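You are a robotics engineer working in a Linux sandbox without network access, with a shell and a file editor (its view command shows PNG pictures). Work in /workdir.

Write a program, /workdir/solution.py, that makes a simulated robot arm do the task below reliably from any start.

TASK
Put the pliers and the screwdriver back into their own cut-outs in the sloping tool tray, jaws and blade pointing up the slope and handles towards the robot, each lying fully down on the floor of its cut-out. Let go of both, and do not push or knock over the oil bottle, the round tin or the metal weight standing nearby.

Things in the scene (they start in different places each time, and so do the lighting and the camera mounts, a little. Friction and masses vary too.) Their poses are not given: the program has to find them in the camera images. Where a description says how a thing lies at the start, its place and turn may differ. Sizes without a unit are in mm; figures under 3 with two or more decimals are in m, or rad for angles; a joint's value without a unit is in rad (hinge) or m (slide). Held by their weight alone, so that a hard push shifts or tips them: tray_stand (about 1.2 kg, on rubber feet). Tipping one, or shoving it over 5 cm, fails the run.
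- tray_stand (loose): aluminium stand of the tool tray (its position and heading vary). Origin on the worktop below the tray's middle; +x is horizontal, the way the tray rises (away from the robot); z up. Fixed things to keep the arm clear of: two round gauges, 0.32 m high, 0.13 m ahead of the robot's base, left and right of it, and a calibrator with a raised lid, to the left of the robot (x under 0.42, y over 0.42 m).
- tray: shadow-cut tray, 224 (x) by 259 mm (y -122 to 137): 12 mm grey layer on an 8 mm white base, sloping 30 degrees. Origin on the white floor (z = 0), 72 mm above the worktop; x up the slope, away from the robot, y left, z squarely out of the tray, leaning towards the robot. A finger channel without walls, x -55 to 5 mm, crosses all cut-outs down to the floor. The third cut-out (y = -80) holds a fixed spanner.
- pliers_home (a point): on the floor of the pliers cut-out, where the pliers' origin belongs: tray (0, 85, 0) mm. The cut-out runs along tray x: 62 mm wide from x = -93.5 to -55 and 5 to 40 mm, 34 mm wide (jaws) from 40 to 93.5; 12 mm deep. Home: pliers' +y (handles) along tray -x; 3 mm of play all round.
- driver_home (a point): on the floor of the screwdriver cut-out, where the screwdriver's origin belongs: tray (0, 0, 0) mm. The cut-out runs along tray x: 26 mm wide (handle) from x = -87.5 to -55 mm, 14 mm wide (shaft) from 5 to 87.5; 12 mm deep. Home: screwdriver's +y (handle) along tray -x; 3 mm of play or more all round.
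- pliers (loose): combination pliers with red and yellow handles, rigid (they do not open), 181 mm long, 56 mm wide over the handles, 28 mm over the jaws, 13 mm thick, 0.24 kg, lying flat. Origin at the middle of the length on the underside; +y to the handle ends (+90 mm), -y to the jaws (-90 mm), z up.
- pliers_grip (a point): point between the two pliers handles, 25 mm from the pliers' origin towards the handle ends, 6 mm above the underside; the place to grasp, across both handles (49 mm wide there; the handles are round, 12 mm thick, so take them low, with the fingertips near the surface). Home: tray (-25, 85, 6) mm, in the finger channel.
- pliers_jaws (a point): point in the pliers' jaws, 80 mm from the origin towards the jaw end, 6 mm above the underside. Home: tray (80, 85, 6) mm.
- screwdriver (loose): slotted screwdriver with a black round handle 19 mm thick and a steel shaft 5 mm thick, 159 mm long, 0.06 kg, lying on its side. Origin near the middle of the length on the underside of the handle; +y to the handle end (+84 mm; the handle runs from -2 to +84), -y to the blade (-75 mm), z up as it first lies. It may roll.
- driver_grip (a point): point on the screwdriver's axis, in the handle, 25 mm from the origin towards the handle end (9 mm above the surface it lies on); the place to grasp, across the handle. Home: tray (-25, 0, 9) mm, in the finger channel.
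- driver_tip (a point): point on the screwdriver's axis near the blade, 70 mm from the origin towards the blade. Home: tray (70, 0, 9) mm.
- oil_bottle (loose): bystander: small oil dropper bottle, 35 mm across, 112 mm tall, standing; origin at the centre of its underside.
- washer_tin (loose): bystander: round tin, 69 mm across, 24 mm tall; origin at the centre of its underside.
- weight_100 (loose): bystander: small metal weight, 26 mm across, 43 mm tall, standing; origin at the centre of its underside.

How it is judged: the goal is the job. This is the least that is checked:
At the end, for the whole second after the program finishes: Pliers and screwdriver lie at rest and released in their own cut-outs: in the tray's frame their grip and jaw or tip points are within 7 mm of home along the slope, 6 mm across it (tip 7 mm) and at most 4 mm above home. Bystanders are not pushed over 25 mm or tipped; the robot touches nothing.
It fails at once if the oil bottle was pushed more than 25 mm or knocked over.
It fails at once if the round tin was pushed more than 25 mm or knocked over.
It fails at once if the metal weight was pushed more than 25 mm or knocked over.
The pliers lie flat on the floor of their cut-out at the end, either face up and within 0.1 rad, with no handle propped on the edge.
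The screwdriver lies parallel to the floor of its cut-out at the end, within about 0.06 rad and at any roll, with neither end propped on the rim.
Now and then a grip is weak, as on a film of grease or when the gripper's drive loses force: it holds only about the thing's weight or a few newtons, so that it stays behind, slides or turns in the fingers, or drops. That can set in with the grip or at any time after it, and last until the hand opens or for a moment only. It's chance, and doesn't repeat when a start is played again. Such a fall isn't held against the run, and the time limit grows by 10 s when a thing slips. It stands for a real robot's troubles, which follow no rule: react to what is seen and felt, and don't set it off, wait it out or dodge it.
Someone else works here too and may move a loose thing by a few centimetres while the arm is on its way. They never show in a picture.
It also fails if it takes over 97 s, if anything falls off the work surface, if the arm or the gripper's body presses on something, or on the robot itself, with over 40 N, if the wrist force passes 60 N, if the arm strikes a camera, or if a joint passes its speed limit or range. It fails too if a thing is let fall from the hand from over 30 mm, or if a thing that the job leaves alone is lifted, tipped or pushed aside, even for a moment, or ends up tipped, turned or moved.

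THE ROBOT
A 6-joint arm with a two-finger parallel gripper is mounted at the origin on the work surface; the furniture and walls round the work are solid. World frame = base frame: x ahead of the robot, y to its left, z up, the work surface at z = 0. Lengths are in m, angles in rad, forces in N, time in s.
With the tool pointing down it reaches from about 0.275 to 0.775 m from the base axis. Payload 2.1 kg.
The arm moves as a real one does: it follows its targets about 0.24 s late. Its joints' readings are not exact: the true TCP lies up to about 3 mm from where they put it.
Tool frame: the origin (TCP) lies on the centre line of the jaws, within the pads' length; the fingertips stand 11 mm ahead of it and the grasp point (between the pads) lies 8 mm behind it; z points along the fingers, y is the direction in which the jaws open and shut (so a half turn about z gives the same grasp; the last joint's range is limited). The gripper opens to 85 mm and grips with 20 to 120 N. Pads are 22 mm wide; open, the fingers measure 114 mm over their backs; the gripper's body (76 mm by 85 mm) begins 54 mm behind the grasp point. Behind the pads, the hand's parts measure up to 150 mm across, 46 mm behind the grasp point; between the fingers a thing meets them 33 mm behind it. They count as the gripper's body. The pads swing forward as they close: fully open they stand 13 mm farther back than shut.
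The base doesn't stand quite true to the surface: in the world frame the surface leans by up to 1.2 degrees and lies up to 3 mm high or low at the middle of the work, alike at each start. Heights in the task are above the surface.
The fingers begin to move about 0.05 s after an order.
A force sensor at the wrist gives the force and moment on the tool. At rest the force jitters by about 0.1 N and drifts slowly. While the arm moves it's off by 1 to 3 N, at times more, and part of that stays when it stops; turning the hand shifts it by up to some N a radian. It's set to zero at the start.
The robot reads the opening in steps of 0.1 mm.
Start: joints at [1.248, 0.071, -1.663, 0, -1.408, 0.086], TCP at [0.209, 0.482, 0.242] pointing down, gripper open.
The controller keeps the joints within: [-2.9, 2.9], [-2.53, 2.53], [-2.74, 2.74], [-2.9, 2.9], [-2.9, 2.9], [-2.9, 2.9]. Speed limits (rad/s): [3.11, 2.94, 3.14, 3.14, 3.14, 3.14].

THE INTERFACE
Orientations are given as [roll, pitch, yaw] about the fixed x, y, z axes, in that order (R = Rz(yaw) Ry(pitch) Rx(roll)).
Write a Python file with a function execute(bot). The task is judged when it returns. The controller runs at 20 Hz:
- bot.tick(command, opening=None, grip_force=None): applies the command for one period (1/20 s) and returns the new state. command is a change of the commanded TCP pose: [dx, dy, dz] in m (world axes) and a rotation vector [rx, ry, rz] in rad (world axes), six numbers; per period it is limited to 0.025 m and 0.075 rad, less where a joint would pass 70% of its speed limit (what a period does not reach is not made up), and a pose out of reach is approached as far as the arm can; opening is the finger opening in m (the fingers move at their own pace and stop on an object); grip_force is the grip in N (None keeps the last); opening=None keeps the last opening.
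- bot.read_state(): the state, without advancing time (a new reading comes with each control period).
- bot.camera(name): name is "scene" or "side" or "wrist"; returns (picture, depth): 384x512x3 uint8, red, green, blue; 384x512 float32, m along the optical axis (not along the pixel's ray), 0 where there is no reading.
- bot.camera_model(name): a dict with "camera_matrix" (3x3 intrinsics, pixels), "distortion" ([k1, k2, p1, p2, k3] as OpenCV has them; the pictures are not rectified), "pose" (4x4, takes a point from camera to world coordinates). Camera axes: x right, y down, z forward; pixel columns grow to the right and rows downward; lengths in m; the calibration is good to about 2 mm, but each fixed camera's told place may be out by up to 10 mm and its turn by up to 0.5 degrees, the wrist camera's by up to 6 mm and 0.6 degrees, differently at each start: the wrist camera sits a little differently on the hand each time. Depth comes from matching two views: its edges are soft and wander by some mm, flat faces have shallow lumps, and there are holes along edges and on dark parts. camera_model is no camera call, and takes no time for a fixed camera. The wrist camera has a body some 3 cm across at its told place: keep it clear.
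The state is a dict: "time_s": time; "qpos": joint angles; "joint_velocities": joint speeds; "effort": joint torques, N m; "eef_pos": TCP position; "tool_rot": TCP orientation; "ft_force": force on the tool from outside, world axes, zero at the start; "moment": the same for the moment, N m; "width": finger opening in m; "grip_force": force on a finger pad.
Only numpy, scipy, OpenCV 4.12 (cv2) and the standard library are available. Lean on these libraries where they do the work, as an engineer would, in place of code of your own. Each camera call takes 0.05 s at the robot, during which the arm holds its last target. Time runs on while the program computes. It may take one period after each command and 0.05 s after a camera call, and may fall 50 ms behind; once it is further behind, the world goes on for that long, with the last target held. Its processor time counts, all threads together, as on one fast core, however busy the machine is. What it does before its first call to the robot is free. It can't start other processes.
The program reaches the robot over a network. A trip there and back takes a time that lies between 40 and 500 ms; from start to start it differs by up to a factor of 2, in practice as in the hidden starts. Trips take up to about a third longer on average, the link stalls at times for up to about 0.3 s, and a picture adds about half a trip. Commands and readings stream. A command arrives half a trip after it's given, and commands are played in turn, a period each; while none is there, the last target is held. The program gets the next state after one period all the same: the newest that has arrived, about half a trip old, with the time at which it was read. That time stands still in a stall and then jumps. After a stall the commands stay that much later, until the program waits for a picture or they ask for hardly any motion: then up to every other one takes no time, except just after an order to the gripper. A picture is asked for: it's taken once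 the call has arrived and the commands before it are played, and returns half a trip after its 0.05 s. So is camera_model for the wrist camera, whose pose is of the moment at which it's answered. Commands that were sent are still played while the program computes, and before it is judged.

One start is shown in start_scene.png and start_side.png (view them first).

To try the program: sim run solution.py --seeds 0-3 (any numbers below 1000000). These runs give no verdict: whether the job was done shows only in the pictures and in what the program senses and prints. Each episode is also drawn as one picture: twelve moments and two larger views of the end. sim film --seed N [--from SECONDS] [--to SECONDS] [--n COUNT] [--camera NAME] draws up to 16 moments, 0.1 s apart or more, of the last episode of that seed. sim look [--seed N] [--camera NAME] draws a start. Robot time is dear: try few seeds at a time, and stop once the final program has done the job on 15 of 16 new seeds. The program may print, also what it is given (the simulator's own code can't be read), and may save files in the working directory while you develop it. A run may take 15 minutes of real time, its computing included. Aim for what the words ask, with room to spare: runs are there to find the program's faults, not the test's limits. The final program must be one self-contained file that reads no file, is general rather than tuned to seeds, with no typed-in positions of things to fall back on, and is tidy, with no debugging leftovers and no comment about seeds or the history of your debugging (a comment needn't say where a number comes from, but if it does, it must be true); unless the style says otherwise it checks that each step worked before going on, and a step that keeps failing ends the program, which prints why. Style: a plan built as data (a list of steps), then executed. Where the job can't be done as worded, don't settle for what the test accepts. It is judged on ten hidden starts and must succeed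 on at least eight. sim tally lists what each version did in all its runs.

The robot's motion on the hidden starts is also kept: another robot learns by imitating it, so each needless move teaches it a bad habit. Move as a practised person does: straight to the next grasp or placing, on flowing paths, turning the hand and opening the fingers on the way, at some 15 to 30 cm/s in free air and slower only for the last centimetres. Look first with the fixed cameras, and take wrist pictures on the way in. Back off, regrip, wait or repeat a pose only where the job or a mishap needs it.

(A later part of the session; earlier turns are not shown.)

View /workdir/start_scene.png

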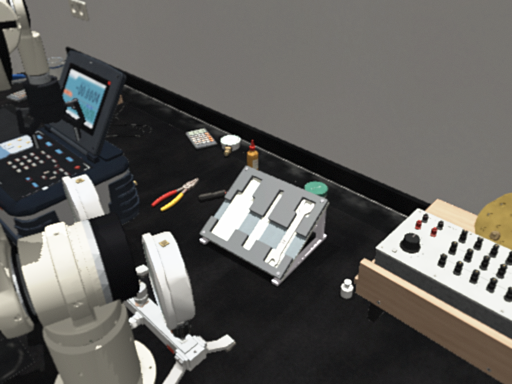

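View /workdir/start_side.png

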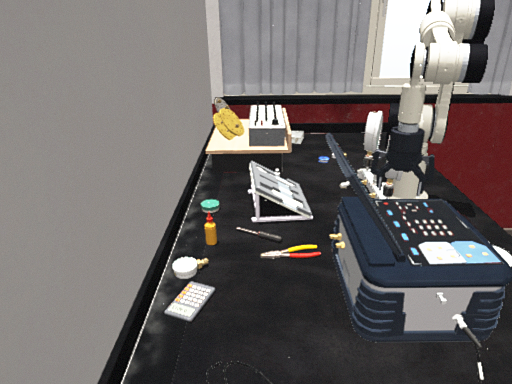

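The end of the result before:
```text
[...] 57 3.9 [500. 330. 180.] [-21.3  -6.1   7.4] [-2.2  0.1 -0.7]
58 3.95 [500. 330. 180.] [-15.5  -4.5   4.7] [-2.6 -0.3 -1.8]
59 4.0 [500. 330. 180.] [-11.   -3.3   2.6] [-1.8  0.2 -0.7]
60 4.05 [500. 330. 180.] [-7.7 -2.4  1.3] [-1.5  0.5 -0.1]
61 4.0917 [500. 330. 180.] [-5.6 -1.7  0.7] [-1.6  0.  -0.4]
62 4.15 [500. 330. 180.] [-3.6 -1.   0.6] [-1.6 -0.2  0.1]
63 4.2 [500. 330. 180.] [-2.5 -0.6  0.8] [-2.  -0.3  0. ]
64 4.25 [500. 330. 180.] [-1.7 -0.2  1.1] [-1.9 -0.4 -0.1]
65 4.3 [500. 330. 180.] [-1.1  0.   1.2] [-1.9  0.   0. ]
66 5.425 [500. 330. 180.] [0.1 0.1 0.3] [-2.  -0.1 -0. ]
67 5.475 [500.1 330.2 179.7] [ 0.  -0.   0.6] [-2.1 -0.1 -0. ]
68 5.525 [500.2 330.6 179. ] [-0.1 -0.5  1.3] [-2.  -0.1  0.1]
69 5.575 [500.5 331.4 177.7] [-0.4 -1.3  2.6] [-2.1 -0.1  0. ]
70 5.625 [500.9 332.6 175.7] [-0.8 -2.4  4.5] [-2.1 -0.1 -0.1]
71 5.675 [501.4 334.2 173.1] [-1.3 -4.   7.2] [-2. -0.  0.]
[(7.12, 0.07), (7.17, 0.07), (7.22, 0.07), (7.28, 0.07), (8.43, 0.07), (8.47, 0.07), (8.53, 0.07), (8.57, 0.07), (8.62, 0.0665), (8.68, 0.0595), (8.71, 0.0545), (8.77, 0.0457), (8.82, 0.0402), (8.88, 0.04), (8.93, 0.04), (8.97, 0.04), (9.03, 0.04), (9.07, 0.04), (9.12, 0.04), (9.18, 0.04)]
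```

```bash
cd /workdir; cat > kin.py <<'E'
from lib import *
from scipy.optimize import least_squares
log,pics=pickle.load(open('ex1.pkl','rb'))
Q=np.array([s['qpos'] for _,_,s in log]);P=np.array([s['eef_pos'] for _,_,s in log]);R=Rot.from_euler('xyz',[s['tool_rot'] for _,_,s in log])
def fk(q,x):
    h,a,l1,e,l2,l3,oy,ox,wy,wx=x
    n=len(q);Rr=Rot.from_euler('z',q[:,0]);p=Rr.apply([a,oy,h])
    Rr=Rr*Rot.from_euler('y',q[:,1]);p=p+Rr.apply([0,0,l1])
    Rr=Rr*Rot.from_euler('y',-q[:,2]);p=p+Rr.apply([e,0,l2])
    Rr=Rr*Rot.from_euler('z',q[:,3]);p=p+Rr.apply([wx,wy,0]);Rr=Rr*Rot.from_euler('y',-q[:,4]);p=p+Rr.apply([ox,0,l3])
    return p
r=least_squares(lambda x:(fk(Q,x)-P).ravel(),[.3,0,.4,0,.4,.3,0,0,0,0]);print(np.round(r.x,4),abs(r.fun).max())
E
python kin.py
```

```text
[ 0.291  -0.      0.3464 -0.      0.5053  0.3122  0.0087 -0.     -0.054
  0.    ] 1.1976408753611167e-10
```

```bash
cd /workdir; cat >> lib.py <<'E'
def frames(q):
    R=Rot.from_euler('z',q[0]);p=R.apply([0,.0087,.291]);F=[]
    R=R*Rot.from_euler('y',q[1]);F.append((p,R));p=p+R.apply([0,0,.3464])
    R=R*Rot.from_euler('y',-q[2]);F.append((p,R));p=p+R.apply([0,0,.5053])
    R=R*Rot.from_euler('z',q[3]);F.append((p,R));p=p+R.apply([0,-.054,0]);R=R*Rot.from_euler('y',-q[4]);F.append((p,R));p=p+R.apply([0,0,.3122])
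    R=R*Rot.from_euler('z',q[5]+np.pi);F.append((p,R))
    return F
def scat(P,C,ax,lim,s=2000,g=.05):
    (a0,a1),(b0,b1)=lim;im=np.full((int((b1-b0)*s),int((a1-a0)*s),3),(120,60,20),np.uint8)
    for v in np.arange(np.ceil(a0/g)*g,a1,g): x=int((v-a0)*s);cv2.line(im,(x,0),(x,9999),(150,100,60));cv2.putText(im,f'{v*1e3:.0f}',(x,12),0,.4,(0,255,255))
    for v in np.arange(np.ceil(b0/g)*g,b1,g): y=int((b1-v)*s);cv2.line(im,(0,y),(9999,y),(150,100,60));cv2.putText(im,f'{v*1e3:.0f}',(0,y),0,.4,(0,255,255))
    x=((P[:,ax[0]]-a0)*s).astype(int);y=((b1-P[:,ax[1]])*s).astype(int);k=(x>=0)&(y>=0)&(x<im.shape[1]-1)&(y<im.shape[0]-1)
    for dx in (0,1):
        for dy in (0,1): im[y[k]+dy,x[k]+dx]=C[k][:,::-1]
    return im
def flat(dep):
    d=dep.copy();return (dep>0)&(cv2.dilate(d,np.ones((3,3)))-cv2.erode(d,np.ones((3,3)))<.02)
E
cat > v4.py <<'E'
from lib import *
log,pics=pickle.load(open('ex1.pkl','rb'))
PP=[];CC=[];HP=[];HC=[]
for n,(rgb,dep,m,s) in pics.items():
    if 'wrist' in n: continue
    ok=flat(dep);P=cloud(rgb,dep,m)[ok];c=rgb[ok]
    p,R=frames(s['qpos'])[2];L=R.inv().apply(P-p);k=(abs(L[:,0])<.09)&(abs(L[:,1])<.15)&(P[:,2]>.3)&~((P[:,0]<.42)&(P[:,1]>.4)&(P[:,2]<.38))
    PP.append(L[k]);CC.append(c[k])
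    p,R=frames(s['qpos'])[4];L=R.inv().apply(P-p);k=(abs(L[:,0])<.11)&(abs(L[:,1])<.11)&(L[:,2]<.02)&(P[:,2]>.03)
    if n[:2] in('hi','pl','sd'):HP.append(L[k]);HC.append(c[k])
P=np.concatenate(PP);C=np.concatenate(CC)
a=np.vstack([scat(P,C,(2,1),((-.55,.1),(-.15,.15)),1500),scat(P,C,(2,0),((-.55,.1),(-.1,.1)),1500)])
P=np.concatenate(HP);C=np.concatenate(HC)
b=np.vstack([scat(P,C,(2,1),((-.4,.05),(-.125,.125)),1500),scat(P,C,(2,0),((-.4,.05),(-.125,.125)),1500)])
n=min(len(a),len(b));cv2.imwrite('pics/arm.png',np.hstack([a[:n],b[:n]]))
PP=[];CC=[]
for k in range(8):
    d=pickle.load(open(f'data/cap{k}.pkl','rb'))
    for n in ['scene','side']:
        ok=flat(d[n][1]);P=cloud(*d[n])[ok];c=d[n][0][ok];k=(P[:,0]<.45)&(P[:,0]>.05)&(P[:,2]>.03)&(P[:,2]<.4)&(P[:,1]>-.2)&(P[:,1]<.8)&((P[:,1]>.36)|(P[:,0]<.25));PP.append(P[k]);CC.append(c[k])
P=np.concatenate(PP);C=np.concatenate(CC)
k=P[:,1]>.36
print(np.percentile(P[k&(P[:,2]>.3)&(P[:,0]>.32)],[.2,1,99,99.8],axis=0))
cv2.imwrite('pics/fix.png',np.hstack([scat(P,C,(1,2),((-.2,.8),(0,.42)),1300),scat(P[k],C[k],(0,2),((0,.45),(0,.42)),1300)]))
E
python v4.py
```

View /workdir/pics/arm.png

View /workdir/pics/fix.png

```text
[[0.32046607 0.42072841 0.30023168]
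 [0.32218567 0.42512752 0.30125962]
 [0.40135957 0.7060959  0.39377119]
 [0.40640551 0.70837513 0.39782099]]
```

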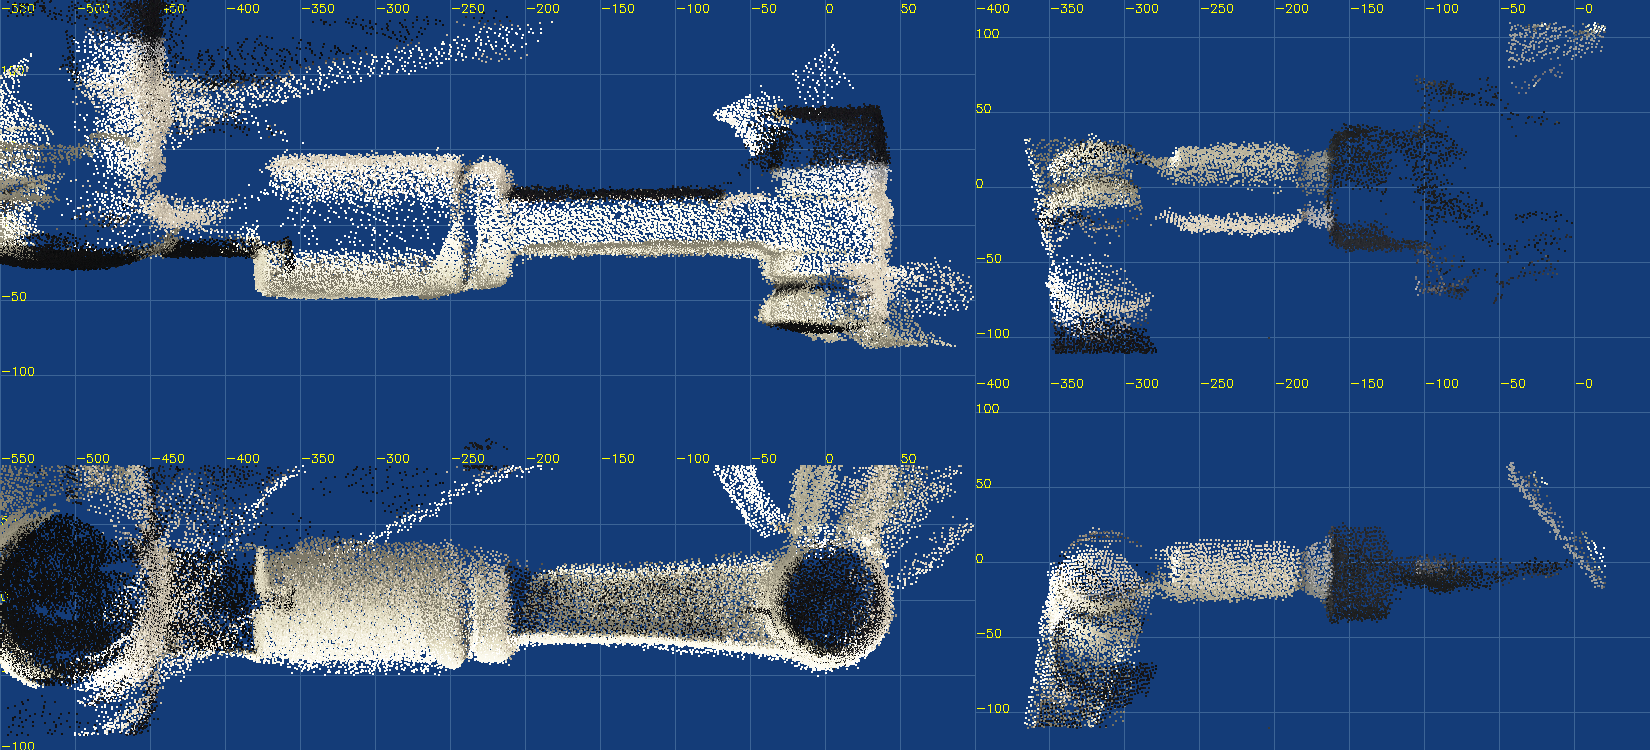

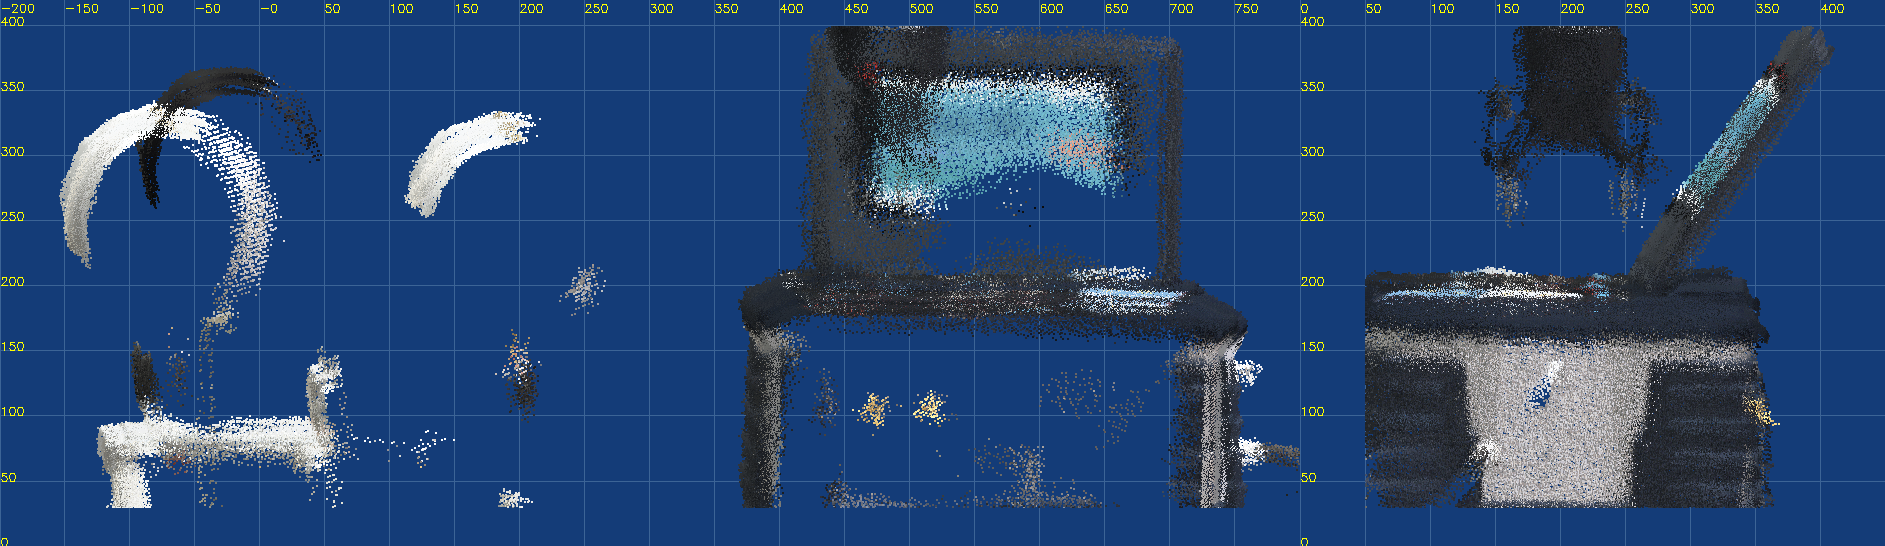

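```bash
cd /workdir; cat > v5.py <<'E'
from lib import *
log,pics=pickle.load(open('ex1.pkl','rb'))
o=[]
for n in ['high','pl','sd']:
    rgb,dep,m,s=pics[n+'_wrist'];P=cloud(rgb,dep,m);k=(dep>0)&(abs(P[...,2])<.012)
    for i in range(4):
        A=np.c_[P[k][:,:2]-[.5,.35],np.ones(k.sum())];c=np.linalg.lstsq(A,P[k][:,2],rcond=None)[0];h=P[...,2]-(P[...,0]-.5)*c[0]-(P[...,1]-.35)*c[1]-c[2];k=(dep>0)&(abs(h)<.003)
    print(n,c,h[k].std())
    im=cv2.applyColorMap(np.clip((h+.004)/.026*255,0,255).astype(np.uint8),cv2.COLORMAP_TURBO);im[dep==0]=0;o.append(im)
for n in ['tp','ts','th']:
    rgb,dep,m,s=pics[n+'_wrist'];P=cloud(rgb,dep,m)
    nn=Rot.from_euler('z',.2).apply([-.5,0,.866]);h=(P-[.475,.11,.072])@nn
    k=(dep>0)&(abs(h-.012)<.008)&(abs(rgb[...,1].astype(int)-135)<25)
    for i in range(5):
        c=P[k].mean(0);nn=np.linalg.svd(P[k]-c,full_matrices=False)[2][2];nn*=np.sign(nn[2]);h=(P-c)@nn;k=(dep>0)&(abs(h)<.002)&(abs(rgb[...,1].astype(int)-135)<25)
    print(n,nn,np.degrees(np.arccos(nn[2])),np.arctan2(-nn[1],-nn[0]),c@nn,h[k].std())
    im=cv2.applyColorMap(np.clip((h+.016)/.02*255,0,255).astype(np.uint8),cv2.COLORMAP_TURBO);im[dep==0]=0;o.append(im)
cv2.imwrite('pics/w.png',cv2.resize(np.vstack([np.hstack(o[:3]),np.hstack(o[3:])]),None,fx=1.3,fy=1.3,interpolation=0))
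o=[]
for k in range(8):
    d=pickle.load(open(f'data/cap{k}.pkl','rb'));im=d['wrist'][0]
    o.append(np.hstack([im[230:310,125:205],im[230:310,320:400]]))
for n in ['high']: im=pics[n+'_wrist'][0];o.append(np.hstack([im[230:310,125:205],im[230:310,320:400]]))
cv2.imwrite('pics/f.png',cv2.resize(np.vstack([np.hstack(o[i:i+3]) for i in (0,3,6)]),None,fx=4,fy=4,interpolation=0)[...,::-1])
for k in range(8):
  d=pickle.load(open(f'data/cap{k}.pkl','rb'))
  for n in ['scene','side']:
    P=cloud(*d[n]);dep=d[n][1];k0=(dep>0)&(P[...,0]>.36)&(P[...,0]<.8)&(abs(P[...,1]-.25)<.4);k=k0&(abs(P[...,2])<.02)
    for i in range(5):
        A=np.c_[P[k][:,:2]-[.5,.35],np.ones(k.sum())];c=np.linalg.lstsq(A,P[k][:,2],rcond=None)[0];h=P[...,2]-(P[...,0]-.5)*c[0]-(P[...,1]-.35)*c[1]-c[2];k=k0&(abs(h)<.004)
    print(n,np.round(c,4),round(h[k].std(),4),end=' ')
  print()
E
python v5.py
```

View /workdir/pics/w.png

View /workdir/pics/f.png

```text
high [-0.01568741 -0.00562456 -0.00359303] 0.0007748190974361447
pl [-0.01609318 -0.00770384 -0.00320563] 0.0006791688157534354
sd [-0.01408316 -0.00603303 -0.00233335] 0.0007141626079553056
tp [-0.47864094 -0.08357011  0.87402454] 29.070260691741442 0.17285632092287265 -0.16422796470044376 0.0006914983507604936
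ts [-0.47917457 -0.08077364  0.87399505] 29.07373734421184 0.16699833855612028 -0.16366539898063137 0.0006917842289893762
th [-0.47948041 -0.08076888  0.87382774] 29.093458300794026 0.16688413716334455 -0.163280044796351 0.0007434168798777834
scene [-0.0169 -0.0022  0.007 ] 0.0019 side [-0.0179 -0.0034 -0.0138] 0.0018 
scene [-0.0098 -0.0043 -0.0007] 0.0019 side [-0.0188 -0.0128 -0.0034] 0.0019 
scene [-0.0096 -0.0016  0.0014] 0.0019 side [-0.0054 -0.0034 -0.0143] 0.0018 
scene [-0.0072 -0.0132 -0.0121] 0.0019 side [-0.0106 -0.0192  0.0019] 0.0018 
scene [-0.0156 -0.01    0.001 ] 0.0019 side [-0.0144 -0.0051 -0.0129] 0.0019 
scene [-0.0158 -0.0118 -0.0076] 0.0019 side [-0.0133 -0.0069 -0.004 ] 0.0018 
scene [-0.0069 -0.0088  0.0012] 0.002 side [-0.0079 -0.0086 -0.0037] 0.0018 
scene [-0.0165 -0.0063 -0.0022] 0.0018 side [-0.0135 -0.0086 -0.0041] 0.0018
```

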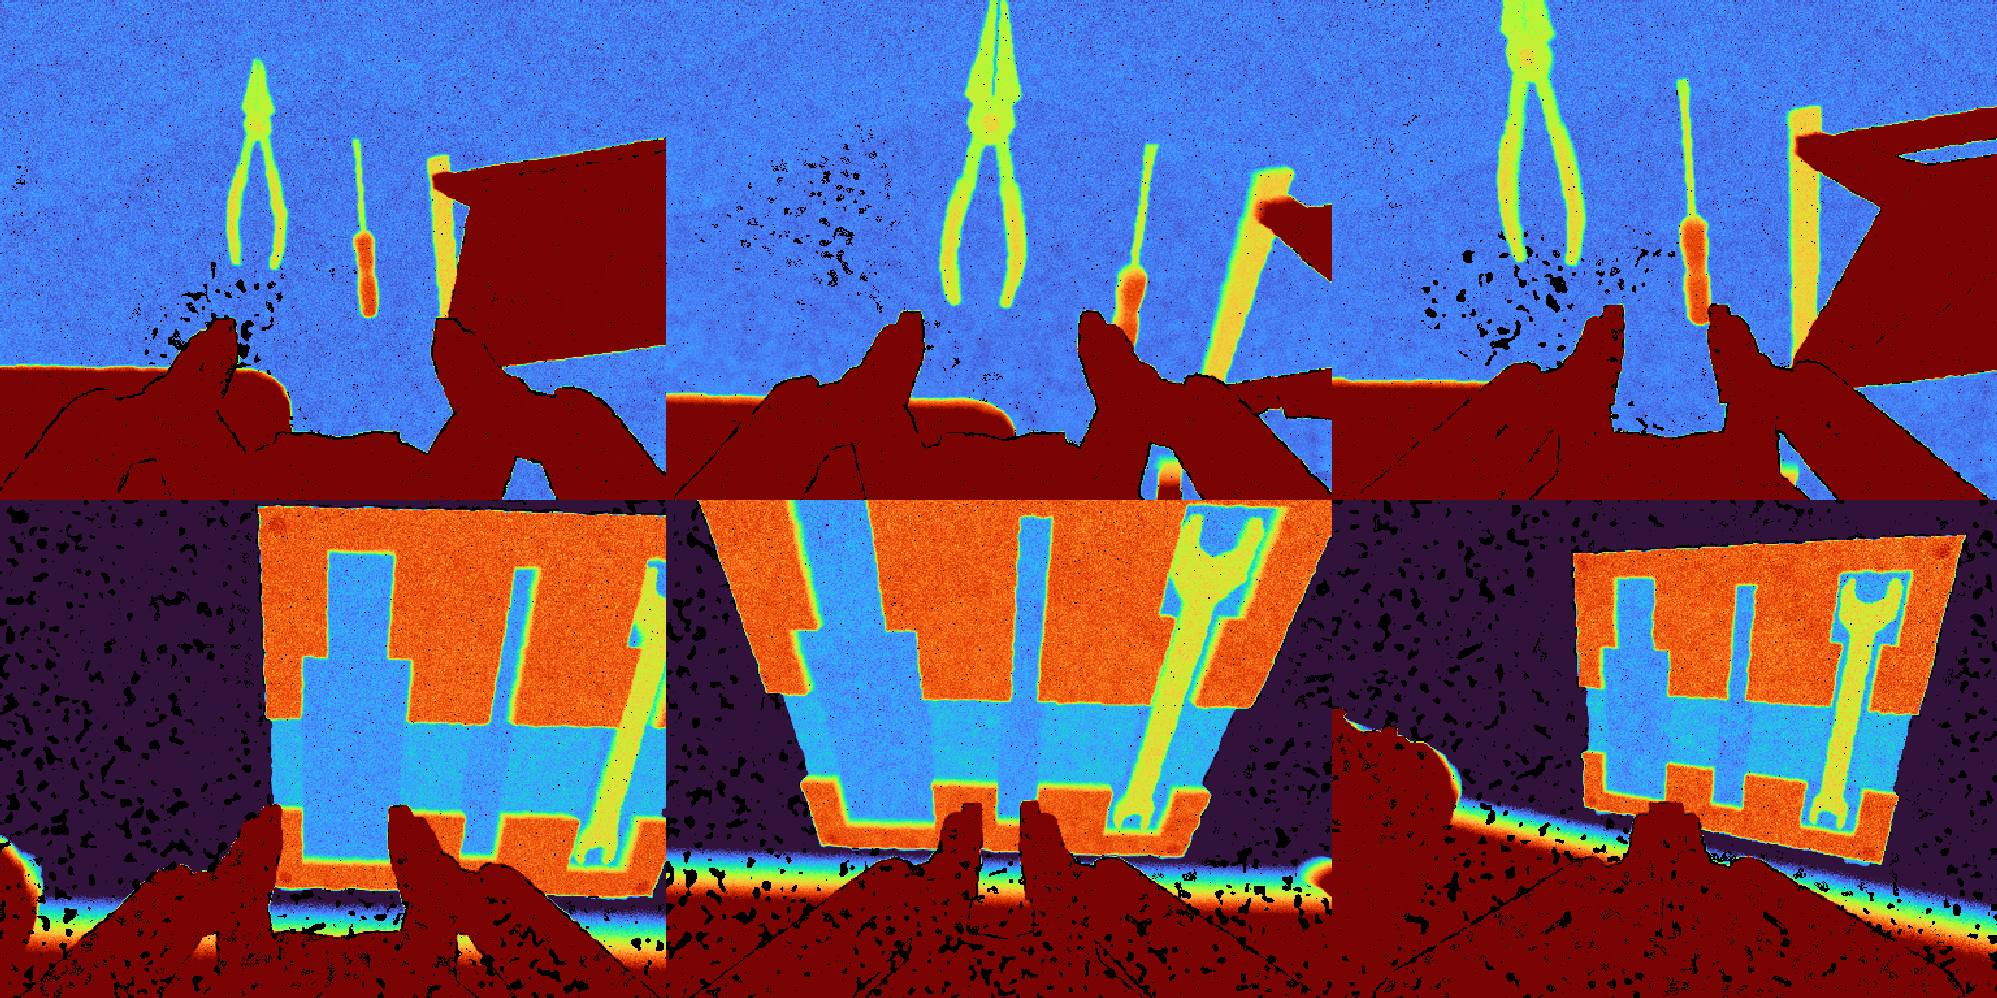

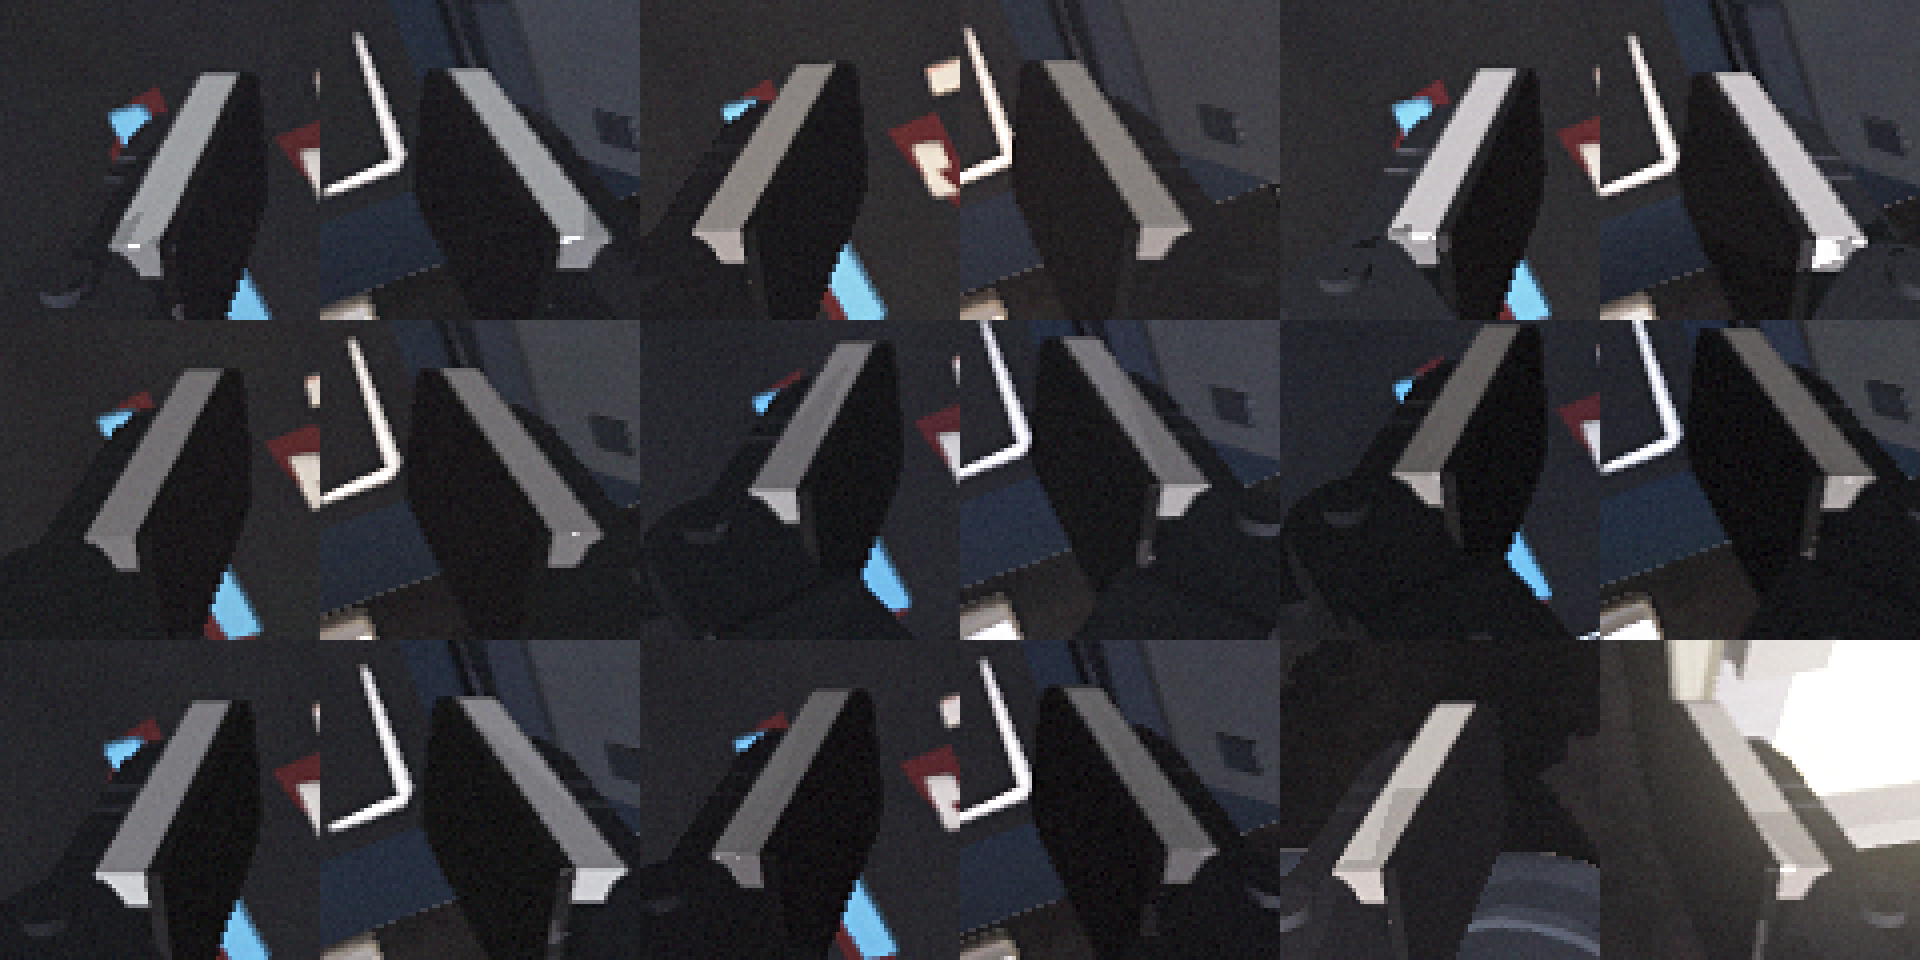

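```bash
cd /workdir; cat > v6.py <<'E'
from lib import *
from scipy.interpolate import griddata
log,pics=pickle.load(open('ex1.pkl','rb'))
def ortho(L,rgb,ok,lim,res,zr):
    (x0,x1),(y0,y1)=lim;k=ok&(L[...,0]>x0-.005)&(L[...,0]<x1+.005)&(L[...,1]>y0-.005)&(L[...,1]<y1+.005)&(L[...,2]<.03)
    X,Y=np.meshgrid(np.arange(x0,x1,res),np.arange(y1,y0,-res))
    V=griddata(L[k][:,:2],np.c_[L[k][:,2],rgb[k]],(X,Y),fill_value=0)
    a=cv2.applyColorMap(np.clip((V[...,0]-zr[0])/(zr[1]-zr[0])*255,0,255).astype(np.uint8),cv2.COLORMAP_TURBO);b=V[...,:0:-1].astype(np.uint8).copy()
    for im in (a,b):
        for v in np.arange(np.ceil(x0/.01)*.01,x1,.01): x=int(round((v-x0)/res));cv2.line(im,(x,0),(x,9999),(110,110,110));cv2.putText(im,f'{v*1e3:.0f}',(x,10),0,.33,(0,255,255))
        for v in np.arange(np.ceil(y0/.01)*.01,y1,.01): y=int(round((y1-v)/res));cv2.line(im,(0,y),(9999,y),(110,110,110));cv2.putText(im,f'{v*1e3:.0f}',(0,y),0,.33,(0,255,255))
    return a,b,V[...,0],X,Y
rgb,dep,m,s=pics['high_wrist'];P=cloud(rgb,dep,m);P[...,2]-=-.0157*(P[...,0]-.5)-.0056*(P[...,1]-.35)-.0036
n,lab,st,cen=cv2.connectedComponentsWithStats(((P[...,2]>.005)&(P[...,2]<.025)&(dep>0)).astype(np.uint8))
o=[]
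for px in [(197,95),(279,200)]:
    Q=P[lab==lab[px[1],px[0]]][:,:2];c=Q.mean(0);ax=np.linalg.svd(Q-c,full_matrices=False)[2][0];ax*=np.sign(ax[0]);u=(Q-c)@ax;c=c+ax*(u.max()+u.min())/2
    print(c,np.arctan2(ax[1],ax[0]),np.ptp(u))
    L=np.dstack([(P[...,:2]-c)@ax,(P[...,:2]-c)@[-ax[1],ax[0]],P[...,2]])
    a,b,H,X,Y=ortho(L,rgb,dep>0,((-.1,.1),(-.035,.035)),.00022,(-.002,.021));o.append(np.hstack([a,b]))
    for j in range(18,H.shape[1],18):
        col=H[:,j];mx=col.max();k=np.r_[0,(col>max(mx*.5,.003)).astype(int),0];e=np.flatnonzero(np.diff(k))
        print(round(X[0,j]*1e3),round(mx*1e3,1),np.round(35-e*.22,1),end=' | ')
    print()
cv2.imwrite('pics/w.png',np.vstack(o))
rgb,dep,m,s=pics['th_wrist'];P=cloud(rgb,dep,m);nn=np.array([-0.47948041,-0.08076888,0.87382774]);ey=np.array([-np.sin(.1669),np.cos(.1669),0]);ey-=nn*(ey@nn);ex=np.cross(ey,nn)
c=np.array([.475,.11,.072]);c+=nn*(-.16328-.012-c@nn);L=(P-c)@np.c_[ex,ey,nn];L[...,2]=np.maximum(L[...,2],-.02)
a,b,H,X,Y=ortho(L,rgb,(dep>0)&(L[...,2]>-.019),((-.13,.13),(-.14,.15)),.0003,(-.003,.015));cv2.imwrite('pics/f.png',np.hstack([a,b]))
E
python v6.py
```

View /workdir/pics/w.png

View /workdir/pics/f.png

```text
[0.54852586 0.40002205] -0.07591654442380655 0.18068373865942405
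-96 1.2 [] | -92 3.4 [-14.3 -17.6 -18.7 -18.9] | -88 9.0 [ 24.   16.7 -11.6 -20.7] | -84 11.6 [ 24.7  16.1 -12.1 -22. ] | -80 12.4 [ 25.1  16.5 -12.5 -23.1] | -76 12.0 [ 25.8  15.9 -13.6 -24.2] | -72 12.6 [ 26.2  15.2 -15.2 -25.3] | -68 12.2 [ 26.6  15.9 -15.2 -25.3] | -64 12.5 [ 27.1  16.3 -15.6 -26.4] | -60 12.5 [ 27.7  17.2  16.7  16.5 -15.8 -25.7] | -56 12.4 [ 28.2  17.2 -16.  -26.2] | -52 12.4 [ 28.4  17.6  17.4  17.  -16.7 -26.4] | -49 12.9 [ 28.2  18.3 -16.7 -26.6] | -45 12.6 [ 27.7  17.4 -16.3 -26.6] | -41 12.2 [ 27.7  16.3 -15.8 -27. ] | -37 12.9 [ 27.5  15.4 -15.2 -27.3] | -33 12.8 [ 27.3  15.4 -13.8 -26.8] | -29 12.4 [ 27.1  14.8 -12.5 -25.3] | -25 12.5 [ 26.2  15.  -12.1 -24. ] | -21 12.9 [ 25.8  14.3 -12.1 -22.9] | -17 13.2 [ 24.7  13.2 -11.4 -22. ] | -13 12.6 [ 23.1  11.5 -10.3 -21.5] | -9 12.0 [ 22.7   9.9  -9.4 -20.7] | -5 11.8 [ 21.4   9.3  -9.  -19.3] | -1 11.7 [ 19.6   9.5  -6.8 -18.5] | 3 11.8 [ 18.3   9.   -7.2 -17.6] | 7 10.2 [ 16.5   7.5  -6.6 -15.6] | 11 10.3 [ 15.2   6.8  -5.7 -14.1] | 15 10.2 [ 14.8   6.6  -5.  -12.7] | 19 10.4 [ 13.7   5.5  -4.2 -12.1] | 23 10.4 [ 12.8   4.2  -2.4 -11. ] | 27 10.2 [ 11.7   2.4  -1.3 -10.3] | 31 11.6 [10.1 -9. ] | 35 10.5 [ 11.5 -10.8] | 39 11.9 [ 12.6 -11. ] | 43 11.9 [ 12.1 -10.5] | 47 11.3 [10.4 -9.2] | 50 10.7 [ 12.8 -12.1] | 54 11.6 [ 14.1 -13.2] | 58 10.9 [ 12.8 -11.4] | 62 11.1 [ 11.5 -10.1] | 66 11.2 [10.1 -8.1] | 70 11.0 [ 9.7 -7.2] | 74 10.9 [ 8.6 -5.9] | 78 10.5 [ 7.3 -5.7] | 82 10.8 [ 6.  -5.5] | 86 10.1 [ 5.3 -3.9] | 90 5.9 [ 5.7 -1.5] | 94 1.6 [] | 98 2.1 [] | 
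[0.49073262 0.30520639] 0.09849166576241239 0.17402659606758114
-96 1.2 [] | -92 1.2 [] | -88 3.6 [ 2.4 -4.6] | -84 8.6 [ 6.6 -8.1] | -80 13.9 [ 7.5 -8.1] | -76 17.3 [ 7.9 -8.3] | -72 19.1 [ 7.5 -8.8] | -68 18.5 [ 7.9 -9.4] | -64 19.4 [ 8.6 -9.7] | -60 18.1 [ 8.4 -9.7] | -56 18.3 [ 9.  -9.9] | -52 19.3 [ 8.4 -9.7] | -49 18.6 [ 8.4 -9.4] | -45 18.6 [ 7.9 -9. ] | -41 18.5 [ 7.3 -8.6] | -37 17.6 [ 6.8 -7.5] | -33 17.1 [ 6.6 -7.7] | -29 17.2 [ 7.1 -8.3] | -25 17.7 [ 7.3 -8.6] | -21 18.1 [ 7.9 -8.8] | -17 18.5 [ 7.3 -8.8] | -13 18.4 [ 7.9 -9. ] | -9 19.2 [ 9. -9.] | -5 17.9 [ 9.7 -9.7] | -1 18.7 [ 9.3 -8.3] | 3 16.1 [ 5.7  5.3  4.9 -6.6] | 7 11.7 [ 2.  -3.5] | 11 11.5 [ 2.  -3.1] | 15 10.3 [ 2.9 -3.5] | 19 10.8 [ 2.4 -3.1] | 23 11.7 [ 2.2 -3.1] | 27 11.0 [ 2.7 -3.3] | 31 11.3 [ 2.4 -3.3] | 35 11.1 [ 1.8 -2.4] | 39 10.7 [ 1.6 -3.3] | 43 12.0 [ 1.8 -3.5] | 47 11.1 [ 2.  -3.5] | 50 11.0 [ 2.2 -2.6] | 54 11.6 [ 1.8 -2.8] | 58 11.4 [ 2.  -3.5] | 62 11.9 [ 2.  -3.3] | 66 11.2 [ 1.3 -2.8] | 70 10.6 [ 1.1 -3.5] | 74 10.6 [ 1.8 -3.5] | 78 9.8 [ 2.2 -3.3] | 82 9.9 [ 3.1 -3.7] | 86 9.0 [ 2.4 -2.8] | 90 1.3 [] | 94 1.0 [] | 98 1.5 [] |
```

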